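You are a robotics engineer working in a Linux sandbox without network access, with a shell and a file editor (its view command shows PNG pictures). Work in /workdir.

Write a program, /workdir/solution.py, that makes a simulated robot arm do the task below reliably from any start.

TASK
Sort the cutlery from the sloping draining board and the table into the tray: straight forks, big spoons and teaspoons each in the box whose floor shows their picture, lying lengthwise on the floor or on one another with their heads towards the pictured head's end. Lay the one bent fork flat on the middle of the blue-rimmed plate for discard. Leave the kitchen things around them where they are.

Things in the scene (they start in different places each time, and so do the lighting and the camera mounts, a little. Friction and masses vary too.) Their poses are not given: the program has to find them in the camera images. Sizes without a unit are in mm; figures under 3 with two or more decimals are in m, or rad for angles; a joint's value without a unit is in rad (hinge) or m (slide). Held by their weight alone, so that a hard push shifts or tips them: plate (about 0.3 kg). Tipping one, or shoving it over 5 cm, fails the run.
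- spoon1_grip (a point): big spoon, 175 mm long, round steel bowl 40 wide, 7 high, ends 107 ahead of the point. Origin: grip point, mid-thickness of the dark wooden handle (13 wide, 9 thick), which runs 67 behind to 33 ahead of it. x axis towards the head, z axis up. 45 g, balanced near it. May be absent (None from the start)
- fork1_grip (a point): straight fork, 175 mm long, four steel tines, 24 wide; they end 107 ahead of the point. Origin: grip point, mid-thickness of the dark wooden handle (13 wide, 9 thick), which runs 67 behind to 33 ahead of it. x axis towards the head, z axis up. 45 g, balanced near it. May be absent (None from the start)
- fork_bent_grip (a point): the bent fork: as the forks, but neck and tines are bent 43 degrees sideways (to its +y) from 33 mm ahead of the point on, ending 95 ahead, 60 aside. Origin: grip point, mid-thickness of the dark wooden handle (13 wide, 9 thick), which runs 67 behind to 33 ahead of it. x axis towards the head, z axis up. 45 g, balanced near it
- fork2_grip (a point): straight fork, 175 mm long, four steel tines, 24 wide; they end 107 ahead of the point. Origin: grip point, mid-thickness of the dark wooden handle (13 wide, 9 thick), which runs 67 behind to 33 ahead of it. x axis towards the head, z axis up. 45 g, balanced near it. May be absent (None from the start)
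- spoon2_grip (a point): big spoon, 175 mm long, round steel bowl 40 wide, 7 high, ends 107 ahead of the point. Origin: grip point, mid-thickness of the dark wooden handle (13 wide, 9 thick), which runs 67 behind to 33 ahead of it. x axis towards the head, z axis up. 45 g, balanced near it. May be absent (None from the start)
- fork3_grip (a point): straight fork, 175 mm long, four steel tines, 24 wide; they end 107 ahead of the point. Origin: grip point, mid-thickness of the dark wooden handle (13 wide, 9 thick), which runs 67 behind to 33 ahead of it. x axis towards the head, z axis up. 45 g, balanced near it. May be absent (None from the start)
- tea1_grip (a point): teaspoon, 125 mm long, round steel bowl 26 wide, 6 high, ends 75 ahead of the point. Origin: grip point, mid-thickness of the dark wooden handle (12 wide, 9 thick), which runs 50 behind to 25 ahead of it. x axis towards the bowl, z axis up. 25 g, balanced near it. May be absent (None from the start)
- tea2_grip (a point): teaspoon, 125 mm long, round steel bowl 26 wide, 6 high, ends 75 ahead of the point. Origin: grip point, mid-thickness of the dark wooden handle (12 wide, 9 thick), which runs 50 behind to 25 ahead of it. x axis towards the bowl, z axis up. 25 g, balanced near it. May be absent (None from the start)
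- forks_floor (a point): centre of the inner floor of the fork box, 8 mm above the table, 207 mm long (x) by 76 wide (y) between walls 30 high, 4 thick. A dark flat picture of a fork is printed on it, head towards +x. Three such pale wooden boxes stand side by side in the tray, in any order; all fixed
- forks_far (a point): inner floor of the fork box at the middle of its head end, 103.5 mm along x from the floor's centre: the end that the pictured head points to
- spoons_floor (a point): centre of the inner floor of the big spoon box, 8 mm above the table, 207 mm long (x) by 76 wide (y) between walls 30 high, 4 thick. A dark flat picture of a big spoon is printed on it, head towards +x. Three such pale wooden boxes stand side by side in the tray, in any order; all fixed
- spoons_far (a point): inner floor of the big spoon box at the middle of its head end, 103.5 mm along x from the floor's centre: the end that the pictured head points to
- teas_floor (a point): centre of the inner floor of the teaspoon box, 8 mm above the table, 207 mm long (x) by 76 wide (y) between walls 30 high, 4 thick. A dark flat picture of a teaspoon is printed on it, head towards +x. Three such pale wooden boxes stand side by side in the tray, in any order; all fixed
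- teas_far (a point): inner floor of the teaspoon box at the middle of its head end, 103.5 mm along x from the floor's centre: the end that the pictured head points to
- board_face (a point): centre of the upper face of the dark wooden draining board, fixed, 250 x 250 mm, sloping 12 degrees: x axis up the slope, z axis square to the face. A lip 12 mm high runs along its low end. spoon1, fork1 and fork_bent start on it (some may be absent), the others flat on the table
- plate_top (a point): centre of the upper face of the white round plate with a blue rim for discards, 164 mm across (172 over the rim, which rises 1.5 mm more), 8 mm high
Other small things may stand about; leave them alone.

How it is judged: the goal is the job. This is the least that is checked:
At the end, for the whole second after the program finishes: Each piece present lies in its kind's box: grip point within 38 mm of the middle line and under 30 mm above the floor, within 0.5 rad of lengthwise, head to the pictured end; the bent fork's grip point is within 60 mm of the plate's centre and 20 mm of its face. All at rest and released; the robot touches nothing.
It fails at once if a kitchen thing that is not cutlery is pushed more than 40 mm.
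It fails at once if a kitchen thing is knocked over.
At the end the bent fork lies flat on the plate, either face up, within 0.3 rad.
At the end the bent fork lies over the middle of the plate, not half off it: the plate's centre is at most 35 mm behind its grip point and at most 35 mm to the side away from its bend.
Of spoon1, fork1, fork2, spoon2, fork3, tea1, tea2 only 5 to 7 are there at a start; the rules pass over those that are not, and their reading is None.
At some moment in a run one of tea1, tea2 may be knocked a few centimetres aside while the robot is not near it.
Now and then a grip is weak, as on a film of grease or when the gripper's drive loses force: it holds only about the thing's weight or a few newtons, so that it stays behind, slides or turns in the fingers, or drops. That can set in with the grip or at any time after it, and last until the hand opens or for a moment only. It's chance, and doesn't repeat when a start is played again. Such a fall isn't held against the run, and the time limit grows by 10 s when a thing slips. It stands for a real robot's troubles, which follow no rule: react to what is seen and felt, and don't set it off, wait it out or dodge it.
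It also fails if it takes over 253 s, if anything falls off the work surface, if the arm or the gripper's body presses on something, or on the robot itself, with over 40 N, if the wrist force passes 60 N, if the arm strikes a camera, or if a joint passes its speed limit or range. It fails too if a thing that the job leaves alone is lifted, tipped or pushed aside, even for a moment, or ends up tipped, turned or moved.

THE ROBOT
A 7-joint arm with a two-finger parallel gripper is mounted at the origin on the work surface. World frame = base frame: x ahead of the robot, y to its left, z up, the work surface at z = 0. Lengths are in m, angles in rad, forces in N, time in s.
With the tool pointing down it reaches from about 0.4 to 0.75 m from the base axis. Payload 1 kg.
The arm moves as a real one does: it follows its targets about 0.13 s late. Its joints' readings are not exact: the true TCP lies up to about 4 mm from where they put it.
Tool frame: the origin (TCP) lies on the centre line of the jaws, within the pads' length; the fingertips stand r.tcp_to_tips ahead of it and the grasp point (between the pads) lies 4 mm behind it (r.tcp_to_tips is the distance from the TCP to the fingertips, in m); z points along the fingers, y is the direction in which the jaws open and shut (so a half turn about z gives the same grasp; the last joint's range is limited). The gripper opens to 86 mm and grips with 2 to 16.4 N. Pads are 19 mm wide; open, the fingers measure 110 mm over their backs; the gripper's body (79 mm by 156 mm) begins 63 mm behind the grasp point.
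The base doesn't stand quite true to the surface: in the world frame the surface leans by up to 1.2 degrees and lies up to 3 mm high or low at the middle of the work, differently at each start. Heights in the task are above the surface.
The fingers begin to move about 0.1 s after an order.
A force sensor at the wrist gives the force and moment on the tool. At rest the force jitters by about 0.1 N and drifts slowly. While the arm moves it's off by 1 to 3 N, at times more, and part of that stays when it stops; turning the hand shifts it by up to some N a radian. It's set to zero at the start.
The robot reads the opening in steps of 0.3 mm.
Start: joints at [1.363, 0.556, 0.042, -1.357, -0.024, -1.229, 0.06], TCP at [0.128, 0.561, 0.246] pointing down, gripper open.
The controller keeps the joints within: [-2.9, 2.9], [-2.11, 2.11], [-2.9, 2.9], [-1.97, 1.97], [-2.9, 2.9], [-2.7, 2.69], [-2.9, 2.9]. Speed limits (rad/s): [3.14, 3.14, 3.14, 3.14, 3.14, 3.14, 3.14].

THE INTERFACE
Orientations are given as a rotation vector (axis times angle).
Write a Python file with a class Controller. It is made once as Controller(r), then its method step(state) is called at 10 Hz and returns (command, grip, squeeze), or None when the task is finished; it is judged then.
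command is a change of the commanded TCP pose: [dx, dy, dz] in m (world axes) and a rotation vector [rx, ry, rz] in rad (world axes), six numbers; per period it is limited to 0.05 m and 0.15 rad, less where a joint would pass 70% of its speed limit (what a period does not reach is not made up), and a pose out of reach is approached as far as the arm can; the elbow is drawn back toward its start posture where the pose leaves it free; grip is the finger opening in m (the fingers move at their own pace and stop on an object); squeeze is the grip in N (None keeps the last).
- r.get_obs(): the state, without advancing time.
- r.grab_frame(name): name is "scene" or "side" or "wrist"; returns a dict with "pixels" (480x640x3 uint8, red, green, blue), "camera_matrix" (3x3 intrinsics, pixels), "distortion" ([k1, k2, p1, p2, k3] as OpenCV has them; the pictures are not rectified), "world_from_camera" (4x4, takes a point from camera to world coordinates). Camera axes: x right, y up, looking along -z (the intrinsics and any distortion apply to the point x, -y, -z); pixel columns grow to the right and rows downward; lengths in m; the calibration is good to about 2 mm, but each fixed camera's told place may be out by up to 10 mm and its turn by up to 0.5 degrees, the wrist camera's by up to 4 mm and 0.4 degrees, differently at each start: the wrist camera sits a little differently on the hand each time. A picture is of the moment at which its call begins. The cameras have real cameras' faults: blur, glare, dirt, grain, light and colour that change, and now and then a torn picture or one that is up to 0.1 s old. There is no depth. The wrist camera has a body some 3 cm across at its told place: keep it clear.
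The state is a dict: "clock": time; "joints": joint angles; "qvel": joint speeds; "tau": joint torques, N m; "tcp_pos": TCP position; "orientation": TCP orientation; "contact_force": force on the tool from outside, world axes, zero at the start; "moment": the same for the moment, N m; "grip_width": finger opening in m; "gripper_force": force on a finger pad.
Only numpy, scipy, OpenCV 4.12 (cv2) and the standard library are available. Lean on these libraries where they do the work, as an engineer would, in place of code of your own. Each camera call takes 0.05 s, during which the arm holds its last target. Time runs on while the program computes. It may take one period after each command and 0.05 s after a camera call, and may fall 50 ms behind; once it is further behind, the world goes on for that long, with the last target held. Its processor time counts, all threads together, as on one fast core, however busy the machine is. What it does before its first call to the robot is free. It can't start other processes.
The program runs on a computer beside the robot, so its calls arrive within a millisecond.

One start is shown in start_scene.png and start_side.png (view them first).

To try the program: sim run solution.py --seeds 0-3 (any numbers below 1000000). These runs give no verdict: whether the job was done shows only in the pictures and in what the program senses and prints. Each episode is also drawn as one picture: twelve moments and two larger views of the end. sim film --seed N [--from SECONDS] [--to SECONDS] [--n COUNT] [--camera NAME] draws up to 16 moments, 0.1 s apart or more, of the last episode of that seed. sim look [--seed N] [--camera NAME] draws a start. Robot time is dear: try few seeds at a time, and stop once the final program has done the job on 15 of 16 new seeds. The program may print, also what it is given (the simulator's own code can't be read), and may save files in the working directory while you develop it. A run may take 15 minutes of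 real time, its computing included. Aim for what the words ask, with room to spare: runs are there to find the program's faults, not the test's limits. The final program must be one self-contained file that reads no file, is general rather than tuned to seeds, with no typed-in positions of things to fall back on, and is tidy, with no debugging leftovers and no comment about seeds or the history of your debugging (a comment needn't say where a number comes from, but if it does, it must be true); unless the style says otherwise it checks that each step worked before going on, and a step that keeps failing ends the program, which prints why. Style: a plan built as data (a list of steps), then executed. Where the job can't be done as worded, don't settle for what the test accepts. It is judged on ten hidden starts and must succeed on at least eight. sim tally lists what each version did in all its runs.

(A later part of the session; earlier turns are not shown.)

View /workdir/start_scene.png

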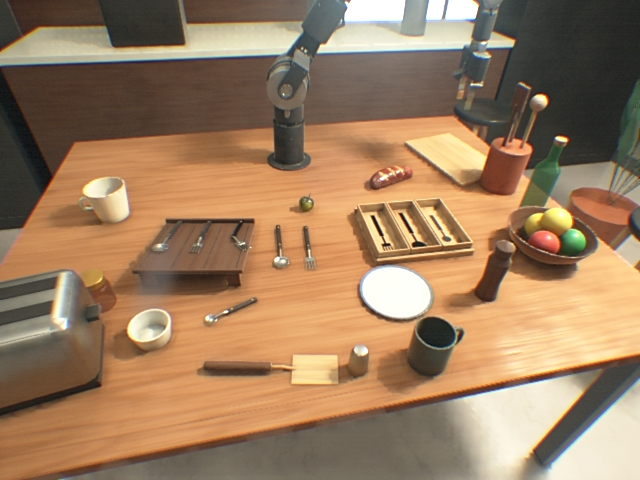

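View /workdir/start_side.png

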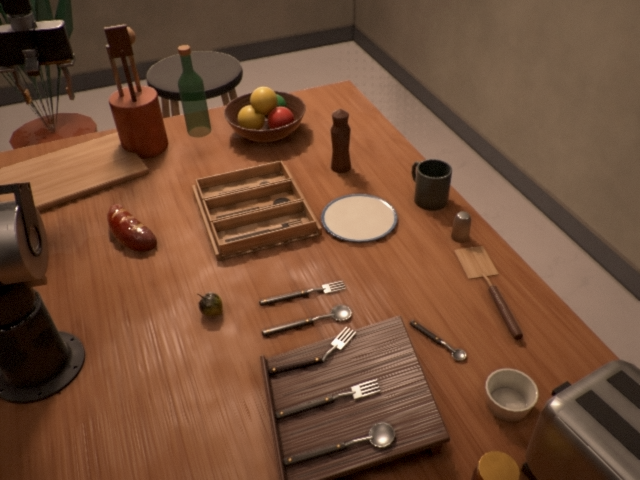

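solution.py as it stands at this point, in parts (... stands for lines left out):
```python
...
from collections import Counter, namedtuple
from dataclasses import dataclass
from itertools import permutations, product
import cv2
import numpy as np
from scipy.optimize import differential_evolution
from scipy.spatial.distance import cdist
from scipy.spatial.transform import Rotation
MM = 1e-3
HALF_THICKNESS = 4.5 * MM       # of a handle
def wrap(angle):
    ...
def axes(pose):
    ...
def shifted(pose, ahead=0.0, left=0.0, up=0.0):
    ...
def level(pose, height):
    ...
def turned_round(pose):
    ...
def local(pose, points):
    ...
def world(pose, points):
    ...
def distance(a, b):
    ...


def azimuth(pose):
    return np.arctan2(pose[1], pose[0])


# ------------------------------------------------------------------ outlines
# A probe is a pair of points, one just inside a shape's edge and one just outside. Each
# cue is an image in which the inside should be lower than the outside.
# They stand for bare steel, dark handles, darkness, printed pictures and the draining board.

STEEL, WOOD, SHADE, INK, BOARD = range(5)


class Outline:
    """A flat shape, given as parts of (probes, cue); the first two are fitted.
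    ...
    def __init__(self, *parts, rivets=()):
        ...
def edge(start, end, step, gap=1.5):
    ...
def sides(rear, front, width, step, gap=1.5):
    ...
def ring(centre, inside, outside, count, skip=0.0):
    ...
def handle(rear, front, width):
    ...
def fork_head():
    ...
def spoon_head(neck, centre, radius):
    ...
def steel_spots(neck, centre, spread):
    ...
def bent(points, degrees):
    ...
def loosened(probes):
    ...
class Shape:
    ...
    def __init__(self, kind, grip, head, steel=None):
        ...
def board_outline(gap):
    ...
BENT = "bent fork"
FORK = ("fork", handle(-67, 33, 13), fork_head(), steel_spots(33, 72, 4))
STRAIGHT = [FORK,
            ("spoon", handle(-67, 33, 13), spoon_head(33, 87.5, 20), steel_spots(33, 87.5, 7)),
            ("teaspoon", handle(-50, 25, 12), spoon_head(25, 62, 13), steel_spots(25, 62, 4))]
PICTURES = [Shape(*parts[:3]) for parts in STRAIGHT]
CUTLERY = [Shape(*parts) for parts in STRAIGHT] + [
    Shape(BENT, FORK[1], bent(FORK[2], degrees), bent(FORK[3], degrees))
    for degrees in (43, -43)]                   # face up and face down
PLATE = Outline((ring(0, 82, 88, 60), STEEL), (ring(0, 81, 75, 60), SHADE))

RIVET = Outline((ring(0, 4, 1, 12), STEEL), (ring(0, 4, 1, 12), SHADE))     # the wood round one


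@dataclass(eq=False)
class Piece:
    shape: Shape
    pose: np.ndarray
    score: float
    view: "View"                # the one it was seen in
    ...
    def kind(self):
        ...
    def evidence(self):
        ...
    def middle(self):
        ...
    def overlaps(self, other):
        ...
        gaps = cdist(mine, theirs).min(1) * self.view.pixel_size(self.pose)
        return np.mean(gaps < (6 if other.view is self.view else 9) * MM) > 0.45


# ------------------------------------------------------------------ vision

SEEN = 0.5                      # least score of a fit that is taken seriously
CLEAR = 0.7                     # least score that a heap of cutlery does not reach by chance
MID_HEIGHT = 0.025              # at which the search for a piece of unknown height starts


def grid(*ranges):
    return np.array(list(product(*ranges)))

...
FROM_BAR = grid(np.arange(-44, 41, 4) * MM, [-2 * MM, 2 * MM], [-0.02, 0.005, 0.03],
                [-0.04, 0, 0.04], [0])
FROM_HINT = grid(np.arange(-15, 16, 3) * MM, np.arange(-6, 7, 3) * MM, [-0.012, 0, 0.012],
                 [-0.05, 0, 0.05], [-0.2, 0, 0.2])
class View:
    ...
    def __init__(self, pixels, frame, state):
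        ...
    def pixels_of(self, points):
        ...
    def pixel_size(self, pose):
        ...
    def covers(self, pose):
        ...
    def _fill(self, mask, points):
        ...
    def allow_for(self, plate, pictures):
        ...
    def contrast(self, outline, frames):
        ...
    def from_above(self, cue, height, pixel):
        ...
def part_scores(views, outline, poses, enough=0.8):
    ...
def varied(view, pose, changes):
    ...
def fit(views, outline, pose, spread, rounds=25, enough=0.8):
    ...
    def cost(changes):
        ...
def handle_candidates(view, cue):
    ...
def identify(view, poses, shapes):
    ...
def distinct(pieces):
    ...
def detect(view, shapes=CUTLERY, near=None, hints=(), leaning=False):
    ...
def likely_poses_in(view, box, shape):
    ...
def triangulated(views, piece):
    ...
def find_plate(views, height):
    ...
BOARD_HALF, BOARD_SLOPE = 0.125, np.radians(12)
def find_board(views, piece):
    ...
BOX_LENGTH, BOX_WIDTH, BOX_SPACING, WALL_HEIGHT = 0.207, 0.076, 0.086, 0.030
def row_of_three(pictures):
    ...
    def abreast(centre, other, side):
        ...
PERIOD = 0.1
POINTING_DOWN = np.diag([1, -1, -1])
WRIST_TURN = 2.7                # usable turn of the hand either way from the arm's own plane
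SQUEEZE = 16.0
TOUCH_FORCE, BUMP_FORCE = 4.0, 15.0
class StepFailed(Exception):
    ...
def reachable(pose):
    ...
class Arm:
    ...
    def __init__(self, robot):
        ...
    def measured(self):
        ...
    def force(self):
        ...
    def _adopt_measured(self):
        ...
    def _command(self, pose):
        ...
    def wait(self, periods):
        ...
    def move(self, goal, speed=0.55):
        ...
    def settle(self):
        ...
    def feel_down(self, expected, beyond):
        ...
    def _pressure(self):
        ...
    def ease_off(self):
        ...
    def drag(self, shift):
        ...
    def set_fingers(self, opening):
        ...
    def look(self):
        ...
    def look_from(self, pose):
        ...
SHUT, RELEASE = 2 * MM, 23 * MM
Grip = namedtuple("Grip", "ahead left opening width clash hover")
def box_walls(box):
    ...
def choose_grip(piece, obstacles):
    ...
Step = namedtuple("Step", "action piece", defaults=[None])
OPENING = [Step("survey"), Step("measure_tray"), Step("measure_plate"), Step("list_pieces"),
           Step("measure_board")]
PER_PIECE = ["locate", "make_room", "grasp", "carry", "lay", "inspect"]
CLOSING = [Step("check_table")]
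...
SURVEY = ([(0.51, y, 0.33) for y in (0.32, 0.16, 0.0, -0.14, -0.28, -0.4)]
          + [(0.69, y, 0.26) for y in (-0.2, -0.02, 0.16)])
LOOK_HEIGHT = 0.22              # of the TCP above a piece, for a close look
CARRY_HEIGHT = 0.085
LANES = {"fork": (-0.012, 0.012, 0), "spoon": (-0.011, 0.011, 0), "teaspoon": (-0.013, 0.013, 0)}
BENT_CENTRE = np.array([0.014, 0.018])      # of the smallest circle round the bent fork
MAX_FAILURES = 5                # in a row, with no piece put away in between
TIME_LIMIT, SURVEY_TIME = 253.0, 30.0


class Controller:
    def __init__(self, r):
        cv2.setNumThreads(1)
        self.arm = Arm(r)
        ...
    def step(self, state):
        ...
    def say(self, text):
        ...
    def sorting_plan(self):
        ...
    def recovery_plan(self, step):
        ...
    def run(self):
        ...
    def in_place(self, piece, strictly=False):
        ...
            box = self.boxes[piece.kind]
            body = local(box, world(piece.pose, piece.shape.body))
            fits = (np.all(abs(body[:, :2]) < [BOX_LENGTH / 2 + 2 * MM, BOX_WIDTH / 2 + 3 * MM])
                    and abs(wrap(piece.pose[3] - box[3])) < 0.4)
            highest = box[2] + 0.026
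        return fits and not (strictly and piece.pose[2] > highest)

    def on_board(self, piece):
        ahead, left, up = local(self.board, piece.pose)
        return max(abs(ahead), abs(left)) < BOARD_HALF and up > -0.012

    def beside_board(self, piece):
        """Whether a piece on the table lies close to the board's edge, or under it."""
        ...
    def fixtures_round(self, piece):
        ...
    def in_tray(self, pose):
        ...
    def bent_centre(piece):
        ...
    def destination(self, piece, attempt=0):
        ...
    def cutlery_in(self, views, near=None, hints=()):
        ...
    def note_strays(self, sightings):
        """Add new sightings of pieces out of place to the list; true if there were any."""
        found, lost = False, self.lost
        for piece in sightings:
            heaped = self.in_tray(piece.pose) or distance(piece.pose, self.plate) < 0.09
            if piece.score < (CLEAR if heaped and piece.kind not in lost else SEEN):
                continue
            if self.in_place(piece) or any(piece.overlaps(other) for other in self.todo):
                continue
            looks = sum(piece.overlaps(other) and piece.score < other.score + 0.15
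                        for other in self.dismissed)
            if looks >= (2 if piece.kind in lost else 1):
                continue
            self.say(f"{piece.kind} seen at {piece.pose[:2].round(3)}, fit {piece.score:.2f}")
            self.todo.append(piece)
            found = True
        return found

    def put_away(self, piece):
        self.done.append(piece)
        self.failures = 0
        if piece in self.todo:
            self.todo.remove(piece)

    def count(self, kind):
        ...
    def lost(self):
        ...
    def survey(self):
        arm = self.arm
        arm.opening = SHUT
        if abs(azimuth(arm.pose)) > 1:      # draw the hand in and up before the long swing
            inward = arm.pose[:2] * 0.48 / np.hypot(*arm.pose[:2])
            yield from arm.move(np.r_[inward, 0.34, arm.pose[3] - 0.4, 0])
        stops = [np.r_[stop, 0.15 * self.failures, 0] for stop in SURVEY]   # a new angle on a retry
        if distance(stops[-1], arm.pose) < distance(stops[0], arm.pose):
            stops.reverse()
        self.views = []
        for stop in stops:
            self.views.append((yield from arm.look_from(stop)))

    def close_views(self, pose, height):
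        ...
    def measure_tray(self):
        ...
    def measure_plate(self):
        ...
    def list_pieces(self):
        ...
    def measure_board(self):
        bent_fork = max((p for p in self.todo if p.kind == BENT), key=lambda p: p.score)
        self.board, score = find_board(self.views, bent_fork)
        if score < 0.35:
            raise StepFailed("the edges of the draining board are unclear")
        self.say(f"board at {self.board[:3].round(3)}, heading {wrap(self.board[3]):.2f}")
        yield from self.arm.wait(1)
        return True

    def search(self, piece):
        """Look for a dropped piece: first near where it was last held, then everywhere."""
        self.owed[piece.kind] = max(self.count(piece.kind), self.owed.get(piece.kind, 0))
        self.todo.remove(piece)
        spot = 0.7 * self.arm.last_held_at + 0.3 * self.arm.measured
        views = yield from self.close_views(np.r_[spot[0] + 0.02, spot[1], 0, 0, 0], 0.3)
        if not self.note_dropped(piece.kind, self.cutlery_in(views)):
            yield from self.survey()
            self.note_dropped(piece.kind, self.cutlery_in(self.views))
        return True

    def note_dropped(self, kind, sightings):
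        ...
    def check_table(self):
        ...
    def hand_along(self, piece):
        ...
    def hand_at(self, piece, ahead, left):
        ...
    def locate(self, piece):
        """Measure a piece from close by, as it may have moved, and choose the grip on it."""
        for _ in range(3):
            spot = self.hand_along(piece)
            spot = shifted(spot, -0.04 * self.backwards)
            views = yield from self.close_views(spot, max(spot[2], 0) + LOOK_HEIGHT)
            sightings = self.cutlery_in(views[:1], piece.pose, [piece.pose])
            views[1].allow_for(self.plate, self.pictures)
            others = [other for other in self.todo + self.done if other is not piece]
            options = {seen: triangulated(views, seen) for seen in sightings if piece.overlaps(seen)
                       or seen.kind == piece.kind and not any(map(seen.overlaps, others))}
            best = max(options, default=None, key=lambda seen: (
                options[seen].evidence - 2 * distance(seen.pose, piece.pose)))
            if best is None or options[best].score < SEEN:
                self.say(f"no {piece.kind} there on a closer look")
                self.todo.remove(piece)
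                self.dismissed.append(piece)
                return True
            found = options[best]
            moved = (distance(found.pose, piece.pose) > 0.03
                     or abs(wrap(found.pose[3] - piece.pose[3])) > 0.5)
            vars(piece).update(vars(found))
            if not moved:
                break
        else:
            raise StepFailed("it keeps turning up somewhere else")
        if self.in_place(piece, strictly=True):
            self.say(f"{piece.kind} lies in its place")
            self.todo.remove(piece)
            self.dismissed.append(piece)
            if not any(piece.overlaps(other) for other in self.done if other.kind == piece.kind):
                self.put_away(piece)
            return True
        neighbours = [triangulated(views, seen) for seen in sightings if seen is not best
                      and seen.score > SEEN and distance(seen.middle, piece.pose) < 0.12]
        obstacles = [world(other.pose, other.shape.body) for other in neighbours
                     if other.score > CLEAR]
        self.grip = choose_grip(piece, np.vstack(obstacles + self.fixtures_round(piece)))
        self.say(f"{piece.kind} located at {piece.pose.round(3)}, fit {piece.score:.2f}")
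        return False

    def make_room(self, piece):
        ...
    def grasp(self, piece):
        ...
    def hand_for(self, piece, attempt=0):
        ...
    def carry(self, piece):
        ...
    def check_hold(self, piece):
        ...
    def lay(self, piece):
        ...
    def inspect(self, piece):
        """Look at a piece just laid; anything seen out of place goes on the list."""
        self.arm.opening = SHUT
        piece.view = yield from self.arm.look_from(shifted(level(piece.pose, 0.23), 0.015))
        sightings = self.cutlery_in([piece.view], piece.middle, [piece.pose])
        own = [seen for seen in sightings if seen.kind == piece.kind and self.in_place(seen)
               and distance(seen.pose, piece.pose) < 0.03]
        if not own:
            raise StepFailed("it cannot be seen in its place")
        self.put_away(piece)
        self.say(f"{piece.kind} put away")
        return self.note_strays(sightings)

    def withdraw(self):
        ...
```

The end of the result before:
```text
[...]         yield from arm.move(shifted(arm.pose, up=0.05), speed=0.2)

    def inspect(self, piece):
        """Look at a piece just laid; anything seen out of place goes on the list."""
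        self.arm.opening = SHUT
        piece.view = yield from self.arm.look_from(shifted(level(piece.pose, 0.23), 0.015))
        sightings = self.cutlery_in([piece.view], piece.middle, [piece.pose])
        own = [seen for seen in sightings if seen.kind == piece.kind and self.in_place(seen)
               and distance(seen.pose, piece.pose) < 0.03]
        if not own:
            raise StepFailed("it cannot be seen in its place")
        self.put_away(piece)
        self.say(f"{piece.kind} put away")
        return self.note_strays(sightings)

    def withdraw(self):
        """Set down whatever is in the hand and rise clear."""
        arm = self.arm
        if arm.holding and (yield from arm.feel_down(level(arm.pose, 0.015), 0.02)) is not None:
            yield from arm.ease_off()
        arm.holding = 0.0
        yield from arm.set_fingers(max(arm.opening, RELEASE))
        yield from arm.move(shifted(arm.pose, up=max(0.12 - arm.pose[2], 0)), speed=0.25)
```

```bash
cd /workdir; python3 - <<'E'
exec(open('ed.py').read())
rep('''            heaped = self.in_tray(piece.pose) or distance(piece.pose, self.plate) < 0.09
            if piece.score < (CLEAR if heaped and piece.kind not in lost else SEEN):
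''','''            if piece.score < (CLEAR if self.among_sorted(piece) and piece.kind not in lost else SEEN):
''')
rep('if looks >= (2 if piece.kind in lost else 1):','if looks >= (2 if piece.kind in lost or piece.score > CLEAR else 1):')
rep('''    def on_board(''','''    def among_sorted(self, piece):
        return self.in_tray(piece.pose) or distance(piece.pose, self.plate) < 0.09

    def convincing(self, piece):
        """Whether a close look is sure enough to act on; less will do after a drop."""
        if piece.kind in self.owed:
            return piece.score > SEEN
        return piece.score > (CLEAR if self.among_sorted(piece) else SEEN + 0.1)

    def on_board(''')
rep('if best is None or options[best].score < SEEN:','if best is None or not self.convincing(options[best]):')
rep('253.0, 30.0','253.0, 35.0')
rep('score < 0.35:','score < 0.3:')
rep('''        if piece in self.todo:
            self.todo.remove(piece)

    def count''','''
    def count''')
rep('''        self.put_away(piece)
        self.say(f"{piece.kind} put away")''','''        self.todo.remove(piece)
        self.put_away(piece)
        self.say(f"{piece.kind} put away")''')
rep('''CLEAR = 0.7                     # least score that a heap of cutlery does not reach by chance''','''CLEAR = 0.7                     # least score that is trusted among heaped cutlery''')
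rep('''SHADE))

RIVET = Outline((ring(0, 4, 1, 12), STEEL), (ring(0, 4, 1, 12), SHADE))     # the wood round one''','''SHADE))
RIVET = Outline((ring(0, 4, 1, 12), STEEL), (ring(0, 4, 1, 12), SHADE))     # brass in dark wood''')
rep('''# A probe is a pair of points, one just inside a shape's edge and one just outside. Each
# cue is an image in which the inside should be lower than the outside.
# They stand for bare steel, dark handles, darkness, printed pictures and the draining board.''','''# A probe is a pair of points, one just inside a shape's edge and one just outside. A cue is
# an image in which the inside should be lower than the outside. There is one cue each for
# bare steel, dark handles, darkness, printed pictures and the draining board.''')
rep('''self.say(f"{piece.kind} located at {piece.pose.round(3)}, fit {piece.score:.2f}")''','''self.say(f"{piece.kind} located at {piece.pose[:3].round(3)}, fit {piece.score:.2f}")''')
rep('''        stops = [np.r_[stop, 0.15 * self.failures, 0] for stop in SURVEY]   # a new angle on a retry
''','''        yaw = 0.15 * self.failures          # a fresh angle after a failure
        stops = [np.r_[stop, yaw, 0] for stop in SURVEY]
''')
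rep('''            options = {seen: triangulated(views, seen) for seen in sightings if piece.overlaps(seen)
                       or seen.kind == piece.kind and not any(map(seen.overlaps, others))}''','''            options = {seen: triangulated(views, seen) for seen in sightings
                       if piece.overlaps(seen)
                       or (seen.kind == piece.kind and not any(map(seen.overlaps, others)))}''')
rep('''            vars(piece).update(vars(found))
''','''            piece.shape, piece.pose, piece.score, piece.view = (
                found.shape, found.pose, found.score, found.view)
''')
rep('''            if piece.score < (CLEAR if self.among_sorted(piece) and piece.kind not in lost else SEEN):
''','''            unlikely = self.among_sorted(piece) and piece.kind not in lost
            if piece.score < (CLEAR if unlikely else SEEN):
''')
save()
E
sed -n 340,870p solution.py; awk 'length>100{print FILENAME": "FNR}' solution.py
```

```text
        scores[:, :2] += np.outer(np.maximum(rivets.min(1), 0) ** 2, [0.4, 0.2])
    return scores


def varied(view, pose, changes):
    """The pose changed by (ahead, left, up, yaw, pitch), up being along the line of sight."""
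    sight = view.eye - pose[:3]
    basis = np.eye(5)
    basis[:3, :3] = np.vstack([axes(pose).T[:2], sight / sight[2]])
    return pose + changes @ basis


def fit(views, outline, pose, spread, rounds=25, enough=0.8):
    """The best pose within `spread` of a guess, and the score of its weakest part."""
    def cost(changes):
        poses = varied(views[0], pose, changes.T * spread)
        return -part_scores(views, outline, poses, enough)[:, :2].mean(1)

    best = differential_evolution(cost, [(-1, 1)] * 5, x0=np.zeros(5), popsize=12, maxiter=rounds,
                                  tol=0, mutation=(0.4, 0.8), recombination=0.9, polish=False,
                                  rng=0, vectorized=True, updating="deferred")
    pose = varied(views[0], pose, best.x * spread)
    return pose, part_scores(views, outline, pose, enough).min()


def handle_candidates(view, cue):
    """Poses of the bars in a view that might be handles, clearest first."""
    image, to_plane = view.from_above(cue, MID_HEIGHT, 2 * MM)
    size = len(image)
    peaks = []
    for degrees in range(0, 180, 5):
        turn = cv2.getRotationMatrix2D((size / 2, size / 2), degrees, 1)
        turned = cv2.warpAffine(image, turn, (size, size), borderValue=np.nan)
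        flank = np.minimum(np.roll(turned, 5, 0), np.roll(turned, -5, 0))
        bar = cv2.blur(cv2.patchNaNs(np.tanh((flank - turned) / 2), 0), (35, 5))
        back = to_plane @ np.vstack([cv2.invertAffineTransform(turn), [0, 0, 1]])
        tops = (bar > 0.15) & (bar == cv2.dilate(bar, np.ones((7, 35), np.uint8)))
        peaks += [(bar[row, column], *(back @ [column, row, 1]), np.radians(degrees))
                  for row, column in np.argwhere(tops)]
    bars = []
    for _, x, y, yaw in sorted(peaks, reverse=True)[:150]:
        along = np.exp(-1j * yaw) * np.array([bar[0] - x + 1j * (bar[1] - y) for bar in bars])
        alike = np.array([abs(np.sin(bar[3] - yaw)) < 0.5 for bar in bars], bool)
        if not np.any(alike & (abs(along.real) < 0.045) & (abs(along.imag) < 0.012)):
            bars.append(np.array([x, y, MID_HEIGHT, yaw, 0]))
    return bars[:10]


def identify(view, poses, shapes):
    """The piece that fits best near any of the poses, if any does."""
    guesses = []
    for shape, batch in product(shapes, poses):
        scores = part_scores([view], shape.rough, batch).mean(1)
        guesses.append(Piece(shape, batch[scores.argmax()], scores.max(), view))
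    guesses.sort(key=lambda guess: -guess.evidence)
    pieces = [Piece(guess.shape, *fit([view], guess.shape.outline, guess.pose,
                                      [8 * MM, 4 * MM, 0.025, 0.06, 0.3], rounds=16), view)
              for guess in guesses[:3] if guess.evidence > max(0.36, guesses[0].evidence - 0.12)]
    return max(pieces, key=lambda piece: piece.evidence, default=None)


def distinct(pieces):
    """Of sightings that overlap, only the best."""
    kept = []
    for piece in sorted(pieces, key=lambda piece: -piece.evidence):
        if not any(piece.overlaps(other) for other in kept):
            kept.append(piece)
    return kept


def detect(view, shapes=CUTLERY, near=None, hints=(), leaning=False):
    """The pieces in one view, or only those near a pose; their heights are rough.

    Hints are poses at which to try as well, for handles that do not stand out as bars.
    With `leaning`, the search takes in pieces propped up on something.
    """
    changes = np.vstack([FROM_BAR + [0, 0, 0, 0, pitch]
                         for pitch in ((-0.28, 0, 0.28) if leaning else (0,))])
    tries = [[varied(view, end, changes) for end in (bar, turned_round(bar))]
             for bar in handle_candidates(view, shapes[0].outline.cues[0])
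             if near is None or distance(bar, near) < 0.14]
    tries += [[varied(view, hint, FROM_HINT)] for hint in hints]
    pieces = [identify(view, poses, shapes) for poses in tries]
    return distinct([piece for piece in pieces if piece and piece.score > SEEN - 0.1])


def likely_poses_in(view, box, shape):
    """The poses at which a shape fits best in a box, each way round: flat, and leaning out."""
    across, turns = np.arange(-36, 37, 4) * MM, np.arange(-0.4, 0.41, 0.05)
    flat = grid(np.arange(-40, 41, 5) * MM, across, [8 * MM], turns, [0])
    leaning = grid(np.arange(15, 81, 5) * MM, across, [0.024], turns, [0.24])
    for end, changes in product((box, turned_round(box)), (flat, leaning)):
        poses = varied(view, shifted(end, -shape.middle), changes)
        scores = part_scores([view], shape.rough, poses).mean(1)
        if scores.max() > SEEN:
            yield poses[scores.argmax()]


def triangulated(views, piece):
    """A piece seen in the first view, with its height and slope fixed by the others."""
    sweep = grid(np.arange(-12, 13, 4) * MM, [0], np.arange(-48, 49, 4) * MM, [-0.02, 0, 0.02],
                 np.arange(-0.4, 0.41, 0.1))
    poses = varied(views[0], piece.pose, sweep)
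    pose = poses[part_scores(views, piece.shape.rough, poses).mean(1).argmax()]
    for spread in ([8 * MM, 4 * MM, 0.012, 0.06, 0.2], [3 * MM, 2 * MM, 5 * MM, 0.03, 0.08]):
        pose, score = fit(views, piece.shape.outline, pose, spread, rounds=18)
    return Piece(piece.shape, pose, score, views[0])


def find_plate(views, height):
    """Pose of the plate's face and the score of the fit, from its blue rim."""
    pixel = 3 * MM
    rim = cv2.circle(np.zeros((63, 63), np.float32), (31, 31), round(82 * MM / pixel), 1, 2)
    best = []
    for view in views:
        image, to_plane = view.from_above(STEEL, height, pixel)
        blue = np.float32(image < np.nanmedian(image) * 0.1)
        _, votes, _, spot = cv2.minMaxLoc(cv2.filter2D(blue, -1, rim))
        centre = np.r_[to_plane @ [*spot, 1], height, 0, 0]
        best.append(fit([view], PLATE, centre, [8 * MM, 8 * MM, 0, 0, 0], rounds=12)
                    if votes > 20 else (None, 0))
    return max(best, key=lambda found: found[1])


BOARD_HALF, BOARD_SLOPE = 0.125, np.radians(12)


def find_board(views, piece):
    """Pose of the draining board's face and the score of the fit, given a piece lying on it."""
    guess = np.r_[piece.pose[:4], BOARD_SLOPE]
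    views = [view for view in views if view is piece.view or view.covers(shifted(guess, 0.05))]
    changes = grid(np.arange(-30, 81, 10) * MM, np.arange(-120, 121, 10) * MM, [0],
                   np.arange(-0.36, 0.37, 0.06), [0])
    poses = varied(piece.view, guess, changes)
    pose = poses[part_scores(views, board_outline(10), poses, 0.5).mean(1).argmax()]
    for gap, spread in ((6, [0.02, 0.02, 0.03, 0.08, 0]), (2.5, [6 * MM, 6 * MM, 0.01, 0.03, 0])):
        pose, score = fit(views, board_outline(gap), pose, spread, enough=0.5)
    return pose, score


BOX_LENGTH, BOX_WIDTH, BOX_SPACING, WALL_HEIGHT = 0.207, 0.076, 0.086, 0.030


def row_of_three(pictures):
    """The best three pictures of different kinds that lie side by side, or None."""
    def abreast(centre, other, side):
        ahead, left, _ = local(level(centre.middle, 0), other.middle)
        return (abs(ahead) < 0.02 and abs(left - side * BOX_SPACING) < 0.018
                and abs(np.sin(centre.pose[3] - other.pose[3])) < 0.15)

    rows = [row for row in permutations(pictures, 3) if len({p.kind for p in row}) == 3
            and abreast(row[1], row[0], -1) and abreast(row[1], row[2], 1)]
    return max(rows, key=lambda row: sum(p.score for p in row), default=None)


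# ------------------------------------------------------------------ arm

PERIOD = 0.1
POINTING_DOWN = np.diag([1, -1, -1])
WRIST_TURN = 2.7                # usable turn of the hand either way from the arm's own plane
SQUEEZE = 16.0
TOUCH_FORCE, BUMP_FORCE = 4.0, 15.0


class StepFailed(Exception):
    """A step's check did not pass."""


def reachable(pose):
    """The nearest pose within the arm's ring of reach and the wrist's turn."""
    radius, bearing = np.hypot(*pose[:2]), azimuth(pose)
    outer = np.sqrt(0.795 ** 2 - (pose[2] + 0.02) ** 2)
    turn = np.clip(wrap(pose[3] - bearing), -WRIST_TURN, WRIST_TURN)
    return np.r_[pose[:2] * np.clip(radius, 0.39, outer) / radius, pose[2], bearing + turn, pose[4]]


class Arm:
    """Motions and sensing. Its generators yield one command a period.

    The hand's pose is that of the TCP, with x towards the camera and z back up the fingers.
    """

    def __init__(self, robot):
        self.robot = robot
        self.state = robot.get_obs()
        self.opening = self.state["grip_width"]
        self.holding = 0.0          # width of what is held
        self.last_held_at = None
        self._free_force = self.force
        self._adopt_measured()
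        self.pose = reachable(self.measured)

    @property
    def measured(self):
        x = Rotation.from_rotvec(self.state["orientation"]).apply([1, 0, 0])
        return np.r_[self.state["tcp_pos"], np.arctan2(x[1], x[0]), np.arcsin(x[2])]

    @property
    def force(self):
        return np.array(self.state["contact_force"])

    def _adopt_measured(self):
        self._position = np.array(self.state["tcp_pos"])
        self._rotation = Rotation.from_rotvec(self.state["orientation"])

    def _command(self, pose):
        rotation = Rotation.from_matrix(axes(pose) @ POINTING_DOWN)
        change = np.r_[pose[:3] - self._position, (rotation * self._rotation.inv()).as_rotvec()]
        self.pose, self._position, self._rotation = pose, pose[:3], rotation
        yield change
        if self.holding:
            if self.state["grip_width"] < 0.4 * self.holding:
                self.holding = 0.0
                raise StepFailed("it slipped out of the fingers")
            if abs(self.state["grip_width"] - self.holding) < 2 * MM:
                self.last_held_at = self.measured

    def wait(self, periods):
        for _ in range(periods):
            yield from self._command(self.pose)

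    def move(self, goal, speed=0.55):
        """Move smoothly, swinging round the base, at no more than `speed`."""
        start, goal = self.pose, reachable(goal)
        limit = np.linalg.norm(self.force) + BUMP_FORCE
        ends = np.array([[np.hypot(*p[:2]), azimuth(p), *p[2:]] for p in (start, goal)])
        length, turn = np.linalg.norm(goal[:3] - start[:3]), np.linalg.norm(goal[3:] - start[3:])
        duration = max(1.5 * length / speed, 1.5 * turn / 1.3, np.sqrt(3 * length / speed) * 0.9)
        for t in np.linspace(0, 1, int(duration / PERIOD) + 2)[1:]:
            radius, bearing, *rest = ends[0] + (ends[1] - ends[0]) * t * t * (3 - 2 * t)
            yield from self._command(np.r_[radius * np.cos(bearing), radius * np.sin(bearing), rest])
            if np.linalg.norm(self.force) > limit:
                yield from self._command(reachable(self.measured))
                raise StepFailed("the hand bumped into something")

    def settle(self):
        """Wait for rest; the next command then makes up any distance not reached."""
        yield from self.wait(2)
        for _ in range(10):
            if np.abs(self.state["qvel"]).max() < 0.03:
                break
            yield from self.wait(1)
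        self._adopt_measured()

    def feel_down(self, expected, beyond):
        """Go down along the fingers until they touch.

        Returns how far above `expected` they touched, or None if they went `beyond` it.
        """
        self._free_force = self.force
        gap = local(expected, self.pose)[2]
        while gap > -beyond:
            gap -= np.clip((gap - 4 * MM) / 4, 1.5 * MM, 3.5 * MM)
            yield from self._command(shifted(expected, up=gap))
            if self._pressure() > TOUCH_FORCE:
                return local(expected, self.measured)[2]
        return None

    def _pressure(self):
        return (self.force - self._free_force) @ axes(self.pose)[:, 2]

    def ease_off(self):
        """Lift the fingertips just clear; the joints stick, so this takes a larger command."""
        contact = shifted(self.pose, up=local(self.pose, self.measured)[2])
        for rise in np.arange(5, 20, 3) * MM:
            yield from self._command(shifted(contact, up=rise))
            if self._pressure() < TOUCH_FORCE:
                break
        yield from self._command(shifted(contact, up=2.3 * MM))
        yield from self.wait(1)

    def drag(self, shift):
        """Slide the fingertips sideways by a shift (x, y), keeping a light pressure on them."""
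        start, length = self.measured, np.linalg.norm(shift)
        pose = shifted(self.pose, up=2 * MM)
        for _ in range(int(length / (2 * MM)) + 10):
            rise = np.clip((self._pressure() - 8) * 0.12 * MM, -0.6 * MM, 1.5 * MM)
            pose = pose + np.r_[shift * 2 * MM / length, rise, 0, 0]
            yield from self._command(pose)
            if distance(self.measured, start) > length or np.linalg.norm(self.force) > 30:
                break

    def set_fingers(self, opening):
        """Open or close the fingers and wait until they stand still."""
        self.opening = opening
        yield from self.wait(2)
        for _ in range(10):
            before = self.state["grip_width"]
            yield from self.wait(1)
            if abs(self.state["grip_width"] - before) < 0.5 * MM:
                break

    def look(self):
        """A view from where the hand rests; the median of three rejects torn pictures."""
        frames = [self.robot.grab_frame("wrist") for _ in range(3)]
        a, b, c = (frame["pixels"] for frame in frames)
        median = np.maximum(np.minimum(a, b), np.minimum(np.maximum(a, b), c))
        return View(median, frames[1], self.robot.get_obs())

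    def look_from(self, pose):
        yield from self.move(pose)
        yield from self.settle()
        return self.look()


# ------------------------------------------------------------------ grips

SHUT, RELEASE = 2 * MM, 23 * MM
Grip = namedtuple("Grip", "ahead left opening width clash hover")


def box_walls(box):
    """Points along the inner and outer top edges of a box's walls."""
    edges = [edge(*ends, 4, 2.5) for sign in (1, -1)
             for ends in sign * np.array([[(-107, -40.5), (107, -40.5)],
                                          [(106, -42), (106, 42)]])]
    return world(shifted(box, up=WALL_HEIGHT), np.vstack(edges).reshape(-1, 2) * MM)


def choose_grip(piece, obstacles):
    """The place on a piece, and the opening, that best keep the fingers clear of obstacles.

    A grip near the balance point is preferred, and the neck is the last resort. `clash` is
    how deeply an obstacle still intrudes, positive on the left and negative on the right;
    `hover` is a height from which the fingers can start to feel their way down.
    """
    points = local(piece.pose, obstacles)
    x, y, z = points[(points[:, 2] > -2 * MM) & (np.hypot(*points[:, :2].T) < 0.09)].T
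    back = np.clip(8 * MM + 0.1 * z, 8 * MM, 13 * MM)       # the fingers thicken upwards
    reach = np.clip(11 * MM + 0.1 * z, 11 * MM, 17 * MM)
    shape = piece.shape
    places = [(ahead, 13 * MM) for ahead in np.arange(-30, 26, 5) * MM
              if shape.rear + 0.02 < ahead < shape.shoulder - 6 * MM]
    if piece.kind != BENT:
        places.append((shape.shoulder + 13 * MM, 5 * MM))
    options = []
    for (ahead, width), left, opening in product(places, np.arange(-6, 7, 2) * MM,
                                                 np.array([32, 27, 22, 18, 14]) * MM):
        slack = (opening - width) / 2 - abs(left)
        if slack < 2 * MM:
            continue
        depth = np.r_[np.where(abs(x - ahead) < reach, opening / 2 + back - abs(y - left), -1), -1]
        worst = depth.argmax()
        clash = depth[worst] * np.sign(y[worst]) if depth[worst] > 0 else 0.0
        hover = z[np.hypot(x - ahead, y - left) < 0.045].max(initial=0.01) + 0.016
        cost = (20 * max(depth[worst] + 3 * MM, 0) + 0.4 * abs(ahead) + abs(left)
                - 2 * min(slack, 10 * MM))
        options.append((cost, Grip(ahead, left, opening, width, clash, hover)))
    return min(options)[1]


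# ------------------------------------------------------------------ the job

Step = namedtuple("Step", "action piece", defaults=[None])
OPENING = [Step("survey"), Step("measure_tray"), Step("measure_plate"), Step("list_pieces"),
           Step("measure_board")]
PER_PIECE = ["locate", "make_room", "grasp", "carry", "lay", "inspect"]
CLOSING = [Step("check_table")]

# Hand positions from which the wrist camera covers the part of the table within reach.
SURVEY = ([(0.51, y, 0.33) for y in (0.32, 0.16, 0.0, -0.14, -0.28, -0.4)]
          + [(0.69, y, 0.26) for y in (-0.2, -0.02, 0.16)])
LOOK_HEIGHT = 0.22              # of the TCP above a piece, for a close look
CARRY_HEIGHT = 0.085
LANES = {"fork": (-0.012, 0.012, 0), "spoon": (-0.011, 0.011, 0), "teaspoon": (-0.013, 0.013, 0)}
BENT_CENTRE = np.array([0.014, 0.018])      # of the smallest circle round the bent fork
MAX_FAILURES = 5                # in a row, with no piece put away in between
TIME_LIMIT, SURVEY_TIME = 253.0, 35.0


class Controller:
    def __init__(self, r):
        cv2.setNumThreads(1)
        self.arm = Arm(r)
        self.tips = r.tcp_to_tips
        self.views = []             # of the latest survey
        self.pictures = []
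        self.boxes = {}             # kind: pose of the centre of its box's floor
        self.plate = None
        self.board = None
        self.todo = []              # pieces seen out of place
        self.done = []              # pieces put away
        self.owed = {}              # kind: how many were known of when one was dropped
        self.dismissed = []         # sightings that a closer look did not bear out
        self.touches = [0.0]        # how much higher than seen each grasp found the surface
        self.grip = None            # the one chosen for the piece just located
        self.dragged = False        # whether it has been dragged since the last try at a grip
        self.held = None            # the held piece's grip point in the hand's frame
        self.backwards = False      # whether its head points away from the camera
        self.failures = 0
        self.commands = self.run()

    def step(self, state):
        self.arm.state = state
        command = next(self.commands, None)
        return None if command is None else (command, self.arm.opening, SQUEEZE)

    def say(self, text):
        print(f"{self.arm.state['clock']:6.1f} s  {text}")

    # ---- the plan and its execution

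    def sorting_plan(self):
        """Steps for the pieces out of place: nearest the tray first, so none is carried over
        another, and doubtful sightings last."""
        tray = np.mean(list(self.boxes.values()), 0)
        pieces = sorted(self.todo, key=lambda piece: (
            piece.score < CLEAR and not self.in_tray(piece.pose), distance(piece.pose, tray)))
        return [Step(action, piece) for piece in pieces for action in PER_PIECE] + CLOSING

    def recovery_plan(self, step):
        if step in OPENING:
            return [Step("withdraw")] + OPENING
        if step.action in ("carry", "lay", "inspect"):
            return [Step("withdraw"), Step("search", step.piece)]
        return [Step("withdraw")] + self.sorting_plan()

    def run(self):
        """Execute the plan. A step that returns true has changed what is left to do."""
        plan = list(OPENING)
        while plan:
            step = plan.pop(0)
            arguments = [step.piece] if step.piece else []
            try:
                if (yield from getattr(self, step.action)(*arguments)):
                    plan = self.sorting_plan()
            except StepFailed as why:
                self.failures += 1
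                name = " ".join([step.action] + [piece.kind for piece in arguments])
                self.say(f"{name} failed: {why}")
                if self.failures >= MAX_FAILURES:
                    self.say(f"giving up after {self.failures} failures in a row")
                    return
                plan = [step] + plan if step.action == "withdraw" else self.recovery_plan(step)
        self.say(f"finished; put away: {dict(Counter(piece.kind for piece in self.done))}"
                 + (f"; dropped and not seen again: {self.lost}" if self.lost else ""))

    # ---- where things belong

    def in_place(self, piece, strictly=False):
        """Whether a piece lies where it should; only a triangulated one can be judged strictly."""
        if piece.kind == BENT:
            off = distance(world(piece.pose, self.bent_centre(piece)), self.plate)
            fits, highest = off < (0.011 if strictly else 0.016), self.plate[2] + 0.018
        else:
            box = self.boxes[piece.kind]
            body = local(box, world(piece.pose, piece.shape.body))
            fits = (np.all(abs(body[:, :2]) < [BOX_LENGTH / 2 + 2 * MM, BOX_WIDTH / 2 + 3 * MM])
                    and abs(wrap(piece.pose[3] - box[3])) < 0.4)
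            highest = box[2] + 0.026
        return fits and not (strictly and piece.pose[2] > highest)

    def among_sorted(self, piece):
        return self.in_tray(piece.pose) or distance(piece.pose, self.plate) < 0.09

    def convincing(self, piece):
        """Whether a close look is sure enough to act on; less will do after a drop."""
        if piece.kind in self.owed:
            return piece.score > SEEN
        return piece.score > (CLEAR if self.among_sorted(piece) else SEEN + 0.1)

    def on_board(self, piece):
        ahead, left, up = local(self.board, piece.pose)
        return max(abs(ahead), abs(left)) < BOARD_HALF and up > -0.012

    def beside_board(self, piece):
        """Whether a piece on the table lies close to the board's edge, or under it."""
        body = local(level(self.board, 0), world(piece.pose, piece.shape.body))
        return abs(body[:, :2]).max(1).min() < BOARD_HALF + 0.02 and not self.on_board(piece)

    def fixtures_round(self, piece):
        """Points on the tray, the plate and the board that fingers going for a piece may meet."""
        points = [box_walls(box) for box in self.boxes.values()]
        points.append(world(self.plate, ring(0, 80, 86, 120).reshape(-1, 2) * MM))
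        if not self.on_board(piece):
            across = np.linspace(-1, 1, 65) * (BOARD_HALF + 3 * MM)
            points.append(world(self.board, grid(across, across)))
        return points

    def in_tray(self, pose):
        return any(np.all(abs(local(box, pose)[:2]) < [BOX_LENGTH / 2, BOX_SPACING / 2])
                   for box in self.boxes.values())

    @staticmethod
    def bent_centre(piece):
        return BENT_CENTRE * [1, np.sign(piece.shape.body[:, 1].mean())]

    def destination(self, piece, attempt=0):
        """Where a piece's grip point is to rest: in a box, the lane furthest from the others."""
        if piece.kind == BENT:
            centre = np.r_[self.plate[:3], azimuth(self.plate), 0]
            return shifted(centre, *-self.bent_centre(piece), HALF_THICKNESS)
        box = self.boxes[piece.kind]
        taken = [local(box, other.pose)[1] for other in self.done if other.kind == piece.kind]
        lanes = sorted(LANES[piece.kind],
                       key=lambda lane: -min((abs(lane - y) for y in taken), default=0))
        return shifted(box, -piece.shape.middle, lanes[attempt], HALF_THICKNESS)

    # ---- keeping track of the pieces

    def cutlery_in(self, views, near=None, hints=()):
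        for view in views:
            view.allow_for(self.plate, self.pictures)
        sightings = []
        for view in views:
            tries = list(hints)
            for shape in CUTLERY:
                if shape.kind in self.lost and view.covers(self.pictures[1].pose):
                    tries += [pose for box in self.boxes.values()
                              for pose in likely_poses_in(view, box, shape)]
            sightings += detect(view, near=near, hints=tries, leaning=bool(self.lost))
        return distinct(sightings)

    def note_strays(self, sightings):
        """Add new sightings of pieces out of place to the list; true if there were any."""
        found, lost = False, self.lost
        for piece in sightings:
            unlikely = self.among_sorted(piece) and piece.kind not in lost
            if piece.score < (CLEAR if unlikely else SEEN):
                continue
            if self.in_place(piece) or any(piece.overlaps(other) for other in self.todo):
                continue
            looks = sum(piece.overlaps(other) and piece.score < other.score + 0.15
                        for other in self.dismissed)
            if looks >= (2 if piece.kind in lost or piece.score > CLEAR else 1):
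                continue
            self.say(f"{piece.kind} seen at {piece.pose[:2].round(3)}, fit {piece.score:.2f}")
            self.todo.append(piece)
            found = True
        return found

solution.py: 570
```

```bash
cd /workdir && rm -f inject.txt && awk 'length>100{print FILENAME": "FNR": "$0}' solution.py; sed -n 555,580p solution.py; wc -l solution.py
```

```text
solution.py: 570:             yield from self._command(np.r_[radius * np.cos(bearing), radius * np.sin(bearing), rest])
                self.last_held_at = self.measured

    def wait(self, periods):
        for _ in range(periods):
            yield from self._command(self.pose)

    def move(self, goal, speed=0.55):
        """Move smoothly, swinging round the base, at no more than `speed`."""
        start, goal = self.pose, reachable(goal)
        limit = np.linalg.norm(self.force) + BUMP_FORCE
        ends = np.array([[np.hypot(*p[:2]), azimuth(p), *p[2:]] for p in (start, goal)])
        length, turn = np.linalg.norm(goal[:3] - start[:3]), np.linalg.norm(goal[3:] - start[3:])
        duration = max(1.5 * length / speed, 1.5 * turn / 1.3, np.sqrt(3 * length / speed) * 0.9)
        for t in np.linspace(0, 1, int(duration / PERIOD) + 2)[1:]:
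            radius, bearing, *rest = ends[0] + (ends[1] - ends[0]) * t * t * (3 - 2 * t)
            yield from self._command(np.r_[radius * np.cos(bearing), radius * np.sin(bearing), rest])
            if np.linalg.norm(self.force) > limit:
                yield from self._command(reachable(self.measured))
                raise StepFailed("the hand bumped into something")

    def settle(self):
        """Wait for rest; the next command then makes up any distance not reached."""
        yield from self.wait(2)
        for _ in range(10):
            if np.abs(self.state["qvel"]).max() < 0.03:
                break
1155 solution.py
```

```bash
cd /workdir && python3 - <<'E'
s=open('solution.py').read()
a="""            yield from self._command(np.r_[radius * np.cos(bearing), radius * np.sin(bearing), rest])
"""
b="""            x, y = radius * np.cos(bearing), radius * np.sin(bearing)
            yield from self._command(np.r_[x, y, rest])
"""
assert s.count(a)==1
open('solution.py','w').write(s.replace(a,b))
E
sim run solution.py --seeds 100-103 2>&1 | tail -150
```

```bash
cd /workdir && cat solution.py | sed -n 1,600p
```

```bash
cd /workdir && cat solution.py | sed -n 600,1160p
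```

```text
seed 100: ran (154.38 s, 11.98 s of it while the program computed)
  peaks (forces smoothed over 0.04 s; joint_speed as a share of its limit): {'wrist_N': 15.2, 'joint_speed': 0.62}
  printed:
      17.8 s  teaspoon box at [0.482 0.185 0.008], heading -0.04
      17.8 s  fork box at [0.485 0.272 0.008], heading -0.05
      17.8 s  spoon box at [0.49  0.358 0.008], heading -0.05
      17.8 s  plate at [0.695 0.115 0.008]
      18.9 s  bent fork seen at [ 0.445 -0.398], fit 1.00
      18.9 s  fork seen at [ 0.446 -0.236], fit 0.99
      18.9 s  spoon seen at [ 0.457 -0.026], fit 0.99
      18.9 s  spoon seen at [ 0.442 -0.312], fit 0.99
      18.9 s  fork seen at [ 0.451 -0.1  ], fit 0.98
      18.9 s  teaspoon seen at [ 0.684 -0.23 ], fit 0.99
      18.9 s  teaspoon seen at [ 0.715 -0.041], fit 0.98
      22.0 s  board at [ 0.463 -0.319  0.038], heading -0.04
      24.3 s  spoon located at [ 0.454 -0.029  0.007], fit 0.95
      36.8 s  spoon put away
      39.7 s  fork located at [ 0.452 -0.1    0.005], fit 0.96
      52.1 s  fork put away
      57.3 s  teaspoon located at [ 0.717 -0.038 -0.002], fit 0.88
      70.7 s  teaspoon put away
      73.7 s  fork located at [ 0.448 -0.238  0.041], fit 0.98
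      86.6 s  fork put away
      91.0 s  teaspoon located at [ 0.685 -0.232 -0.   ], fit 0.92
     104.7 s  teaspoon put away
     108.4 s  spoon located at [ 0.446 -0.314  0.042], fit 0.97
     121.9 s  spoon put away
     125.6 s  bent fork located at [ 0.449 -0.397  0.043], fit 1.00
     138.7 s  bent fork put away
     150.3 s  finished; put away: {'spoon': 2, 'fork': 2, 'teaspoon': 2, 'bent fork': 1}
seed 101: ran (173.61 s, 13.51 s of it while the program computed)
  peaks (forces smoothed over 0.04 s; joint_speed as a share of its limit): {'wrist_N': 17.68, 'joint_speed': 0.51}
  printed:
      17.9 s  spoon box at [0.483 0.189 0.003], heading -0.12
      17.9 s  teaspoon box at [0.495 0.274 0.003], heading -0.13
      17.9 s  fork box at [0.504 0.36  0.003], heading -0.13
      17.9 s  plate at [0.695 0.144 0.003]
      19.1 s  bent fork seen at [ 0.456 -0.319], fit 1.00
      19.1 s  fork seen at [ 0.446 -0.406], fit 1.00
      19.1 s  spoon seen at [ 0.458 -0.24 ], fit 1.00
      19.1 s  fork seen at [ 0.462 -0.1  ], fit 1.00
      19.1 s  fork seen at [ 0.465 -0.031], fit 0.99
      19.1 s  spoon seen at [0.46 0.05], fit 0.99
      19.1 s  teaspoon seen at [ 0.681 -0.072], fit 0.99
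      19.1 s  teaspoon seen at [ 0.683 -0.237], fit 0.97
      22.5 s  board at [ 0.469 -0.317  0.034], heading -0.07
      24.8 s  spoon located at [0.461 0.051 0.002], fit 0.99
      37.4 s  spoon put away
      39.9 s  fork located at [ 0.467 -0.03  -0.001], fit 0.99
      52.5 s  fork put away
      55.5 s  fork located at [ 0.464 -0.101 -0.001], fit 0.99
      68.3 s  fork put away
      74.7 s  teaspoon located at [ 0.64  -0.087  0.004], fit 0.99
      88.0 s  teaspoon put away
      88.0 s  teaspoon seen at [0.49  0.194], fit 0.71
      90.5 s  no teaspoon there on a closer look
      93.6 s  spoon located at [ 0.462 -0.24   0.041], fit 1.00
     106.5 s  spoon put away
     110.8 s  teaspoon located at [ 0.685 -0.234  0.005], fit 0.98
     124.8 s  teaspoon put away
     128.3 s  bent fork located at [ 0.456 -0.318  0.039], fit 1.00
     141.3 s  bent fork put away
     144.5 s  fork located at [ 0.45  -0.401  0.04 ], fit 1.00
     158.2 s  fork put away
     169.9 s  finished; put away: {'spoon': 2, 'fork': 3, 'teaspoon': 2, 'bent fork': 1}
seed 102: ran (124.15 s, 13.05 s of it while the program computed)
  peaks (forces smoothed over 0.04 s; joint_speed as a share of its limit): {'wrist_N': 13.81, 'joint_speed': 0.33}
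  printed:
      17.8 s  fork box at [0.475 0.19  0.006], heading 0.09
      17.8 s  spoon box at [0.469 0.276 0.006], heading 0.09
      17.8 s  teaspoon box at [0.461 0.362 0.006], heading 0.09
      17.8 s  plate at [0.697 0.126 0.006]
      18.9 s  fork seen at [0.471 0.042], fit 0.97
      18.9 s  spoon seen at [ 0.467 -0.1  ], fit 0.96
      18.9 s  spoon seen at [ 0.463 -0.218], fit 0.75
      18.9 s  teaspoon seen at [ 0.669 -0.242], fit 0.91
      18.9 s  bent fork seen at [ 0.451 -0.374], fit 0.65
      18.9 s  fork seen at [ 0.447 -0.302], fit 0.56
      22.6 s  board at [ 0.468 -0.294  0.029], heading -0.03
      24.8 s  fork located at [ 0.471  0.044 -0.004], fit 0.98
      36.6 s  fork put away
      39.5 s  spoon located at [ 0.467 -0.099 -0.   ], fit 0.94
      51.6 s  spoon put away
      55.5 s  spoon located at [ 0.462 -0.216  0.037], fit 0.68
      67.8 s  spoon put away
      74.7 s  teaspoon located at [ 0.698 -0.229 -0.009], fit 0.77
      88.9 s  teaspoon put away
      92.4 s  no fork there on a closer look
      94.6 s  bent fork located at [ 0.452 -0.373  0.031], fit 0.62
     107.6 s  bent fork put away
     119.2 s  finished; put away: {'fork': 1, 'spoon': 2, 'teaspoon': 1, 'bent fork': 1}
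seed 103: ran (181.73 s, 31.98 s of it while the program computed)
  peaks (forces smoothed over 0.04 s; joint_speed as a share of its limit): {'wrist_N': 16.35, 'joint_speed': 0.47}
  printed:
      17.6 s  teaspoon box at [0.476 0.161 0.005], heading 0.11
      17.6 s  spoon box at [0.466 0.247 0.005], heading 0.11
      17.6 s  fork box at [0.455 0.334 0.005], heading 0.10
      17.6 s  plate at [0.695 0.126 0.005]
      18.7 s  fork seen at [ 0.467 -0.1  ], fit 1.00
      18.7 s  fork seen at [ 0.475 -0.227], fit 1.00
      18.7 s  spoon seen at [0.464 0.039], fit 0.99
      18.7 s  bent fork seen at [ 0.465 -0.304], fit 0.98
      18.7 s  teaspoon seen at [ 0.686 -0.074], fit 0.96
      18.7 s  teaspoon seen at [ 0.685 -0.246], fit 0.93
      21.8 s  board at [ 0.481 -0.304  0.034], heading -0.19
      23.9 s  spoon located at [0.463 0.04  0.003], fit 0.99
      35.9 s  spoon put away
      38.8 s  fork located at [ 0.468 -0.098 -0.001], fit 1.00
      51.2 s  fork put away
      54.5 s  teaspoon located at [ 0.688 -0.074  0.003], fit 0.95
      61.0 s  carry teaspoon failed: it slipped out of the fingers
      65.3 s  teaspoon seen at [0.46 0.24], fit 0.52
      69.9 s  no teaspoon there on a closer look
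      72.2 s  no teaspoon there on a closer look
      76.3 s  fork located at [ 0.475 -0.226  0.036], fit 1.00
      89.6 s  fork put away
      89.6 s  spoon seen at [0.441 0.225], fit 0.72
      92.6 s  spoon lies in its place
     101.2 s  teaspoon located at [ 0.697 -0.282  0.002], fit 0.94
     115.2 s  teaspoon put away
     119.7 s  bent fork located at [ 0.463 -0.302  0.034], fit 0.81
     132.7 s  bent fork put away
     144.5 s  spoon seen at [0.464 0.221], fit 0.75
     144.5 s  fork seen at [0.567 0.325], fit 0.53
     152.9 s  no spoon there on a closer look
     159.4 s  no fork there on a closer look
     173.5 s  finished; put away: {'spoon': 1, 'fork': 2, 'teaspoon': 1, 'bent fork': 1}; dropped and not seen again: ['teaspoon']
seed 100 drawn, picture: /workdir/pics/film_32_100.png
seed 101 drawn, picture: /workdir/pics/film_32_101.png
seed 102 drawn, picture: /workdir/pics/film_32_102.png
seed 103 drawn, picture: /workdir/pics/film_32_103.png
4 run
```

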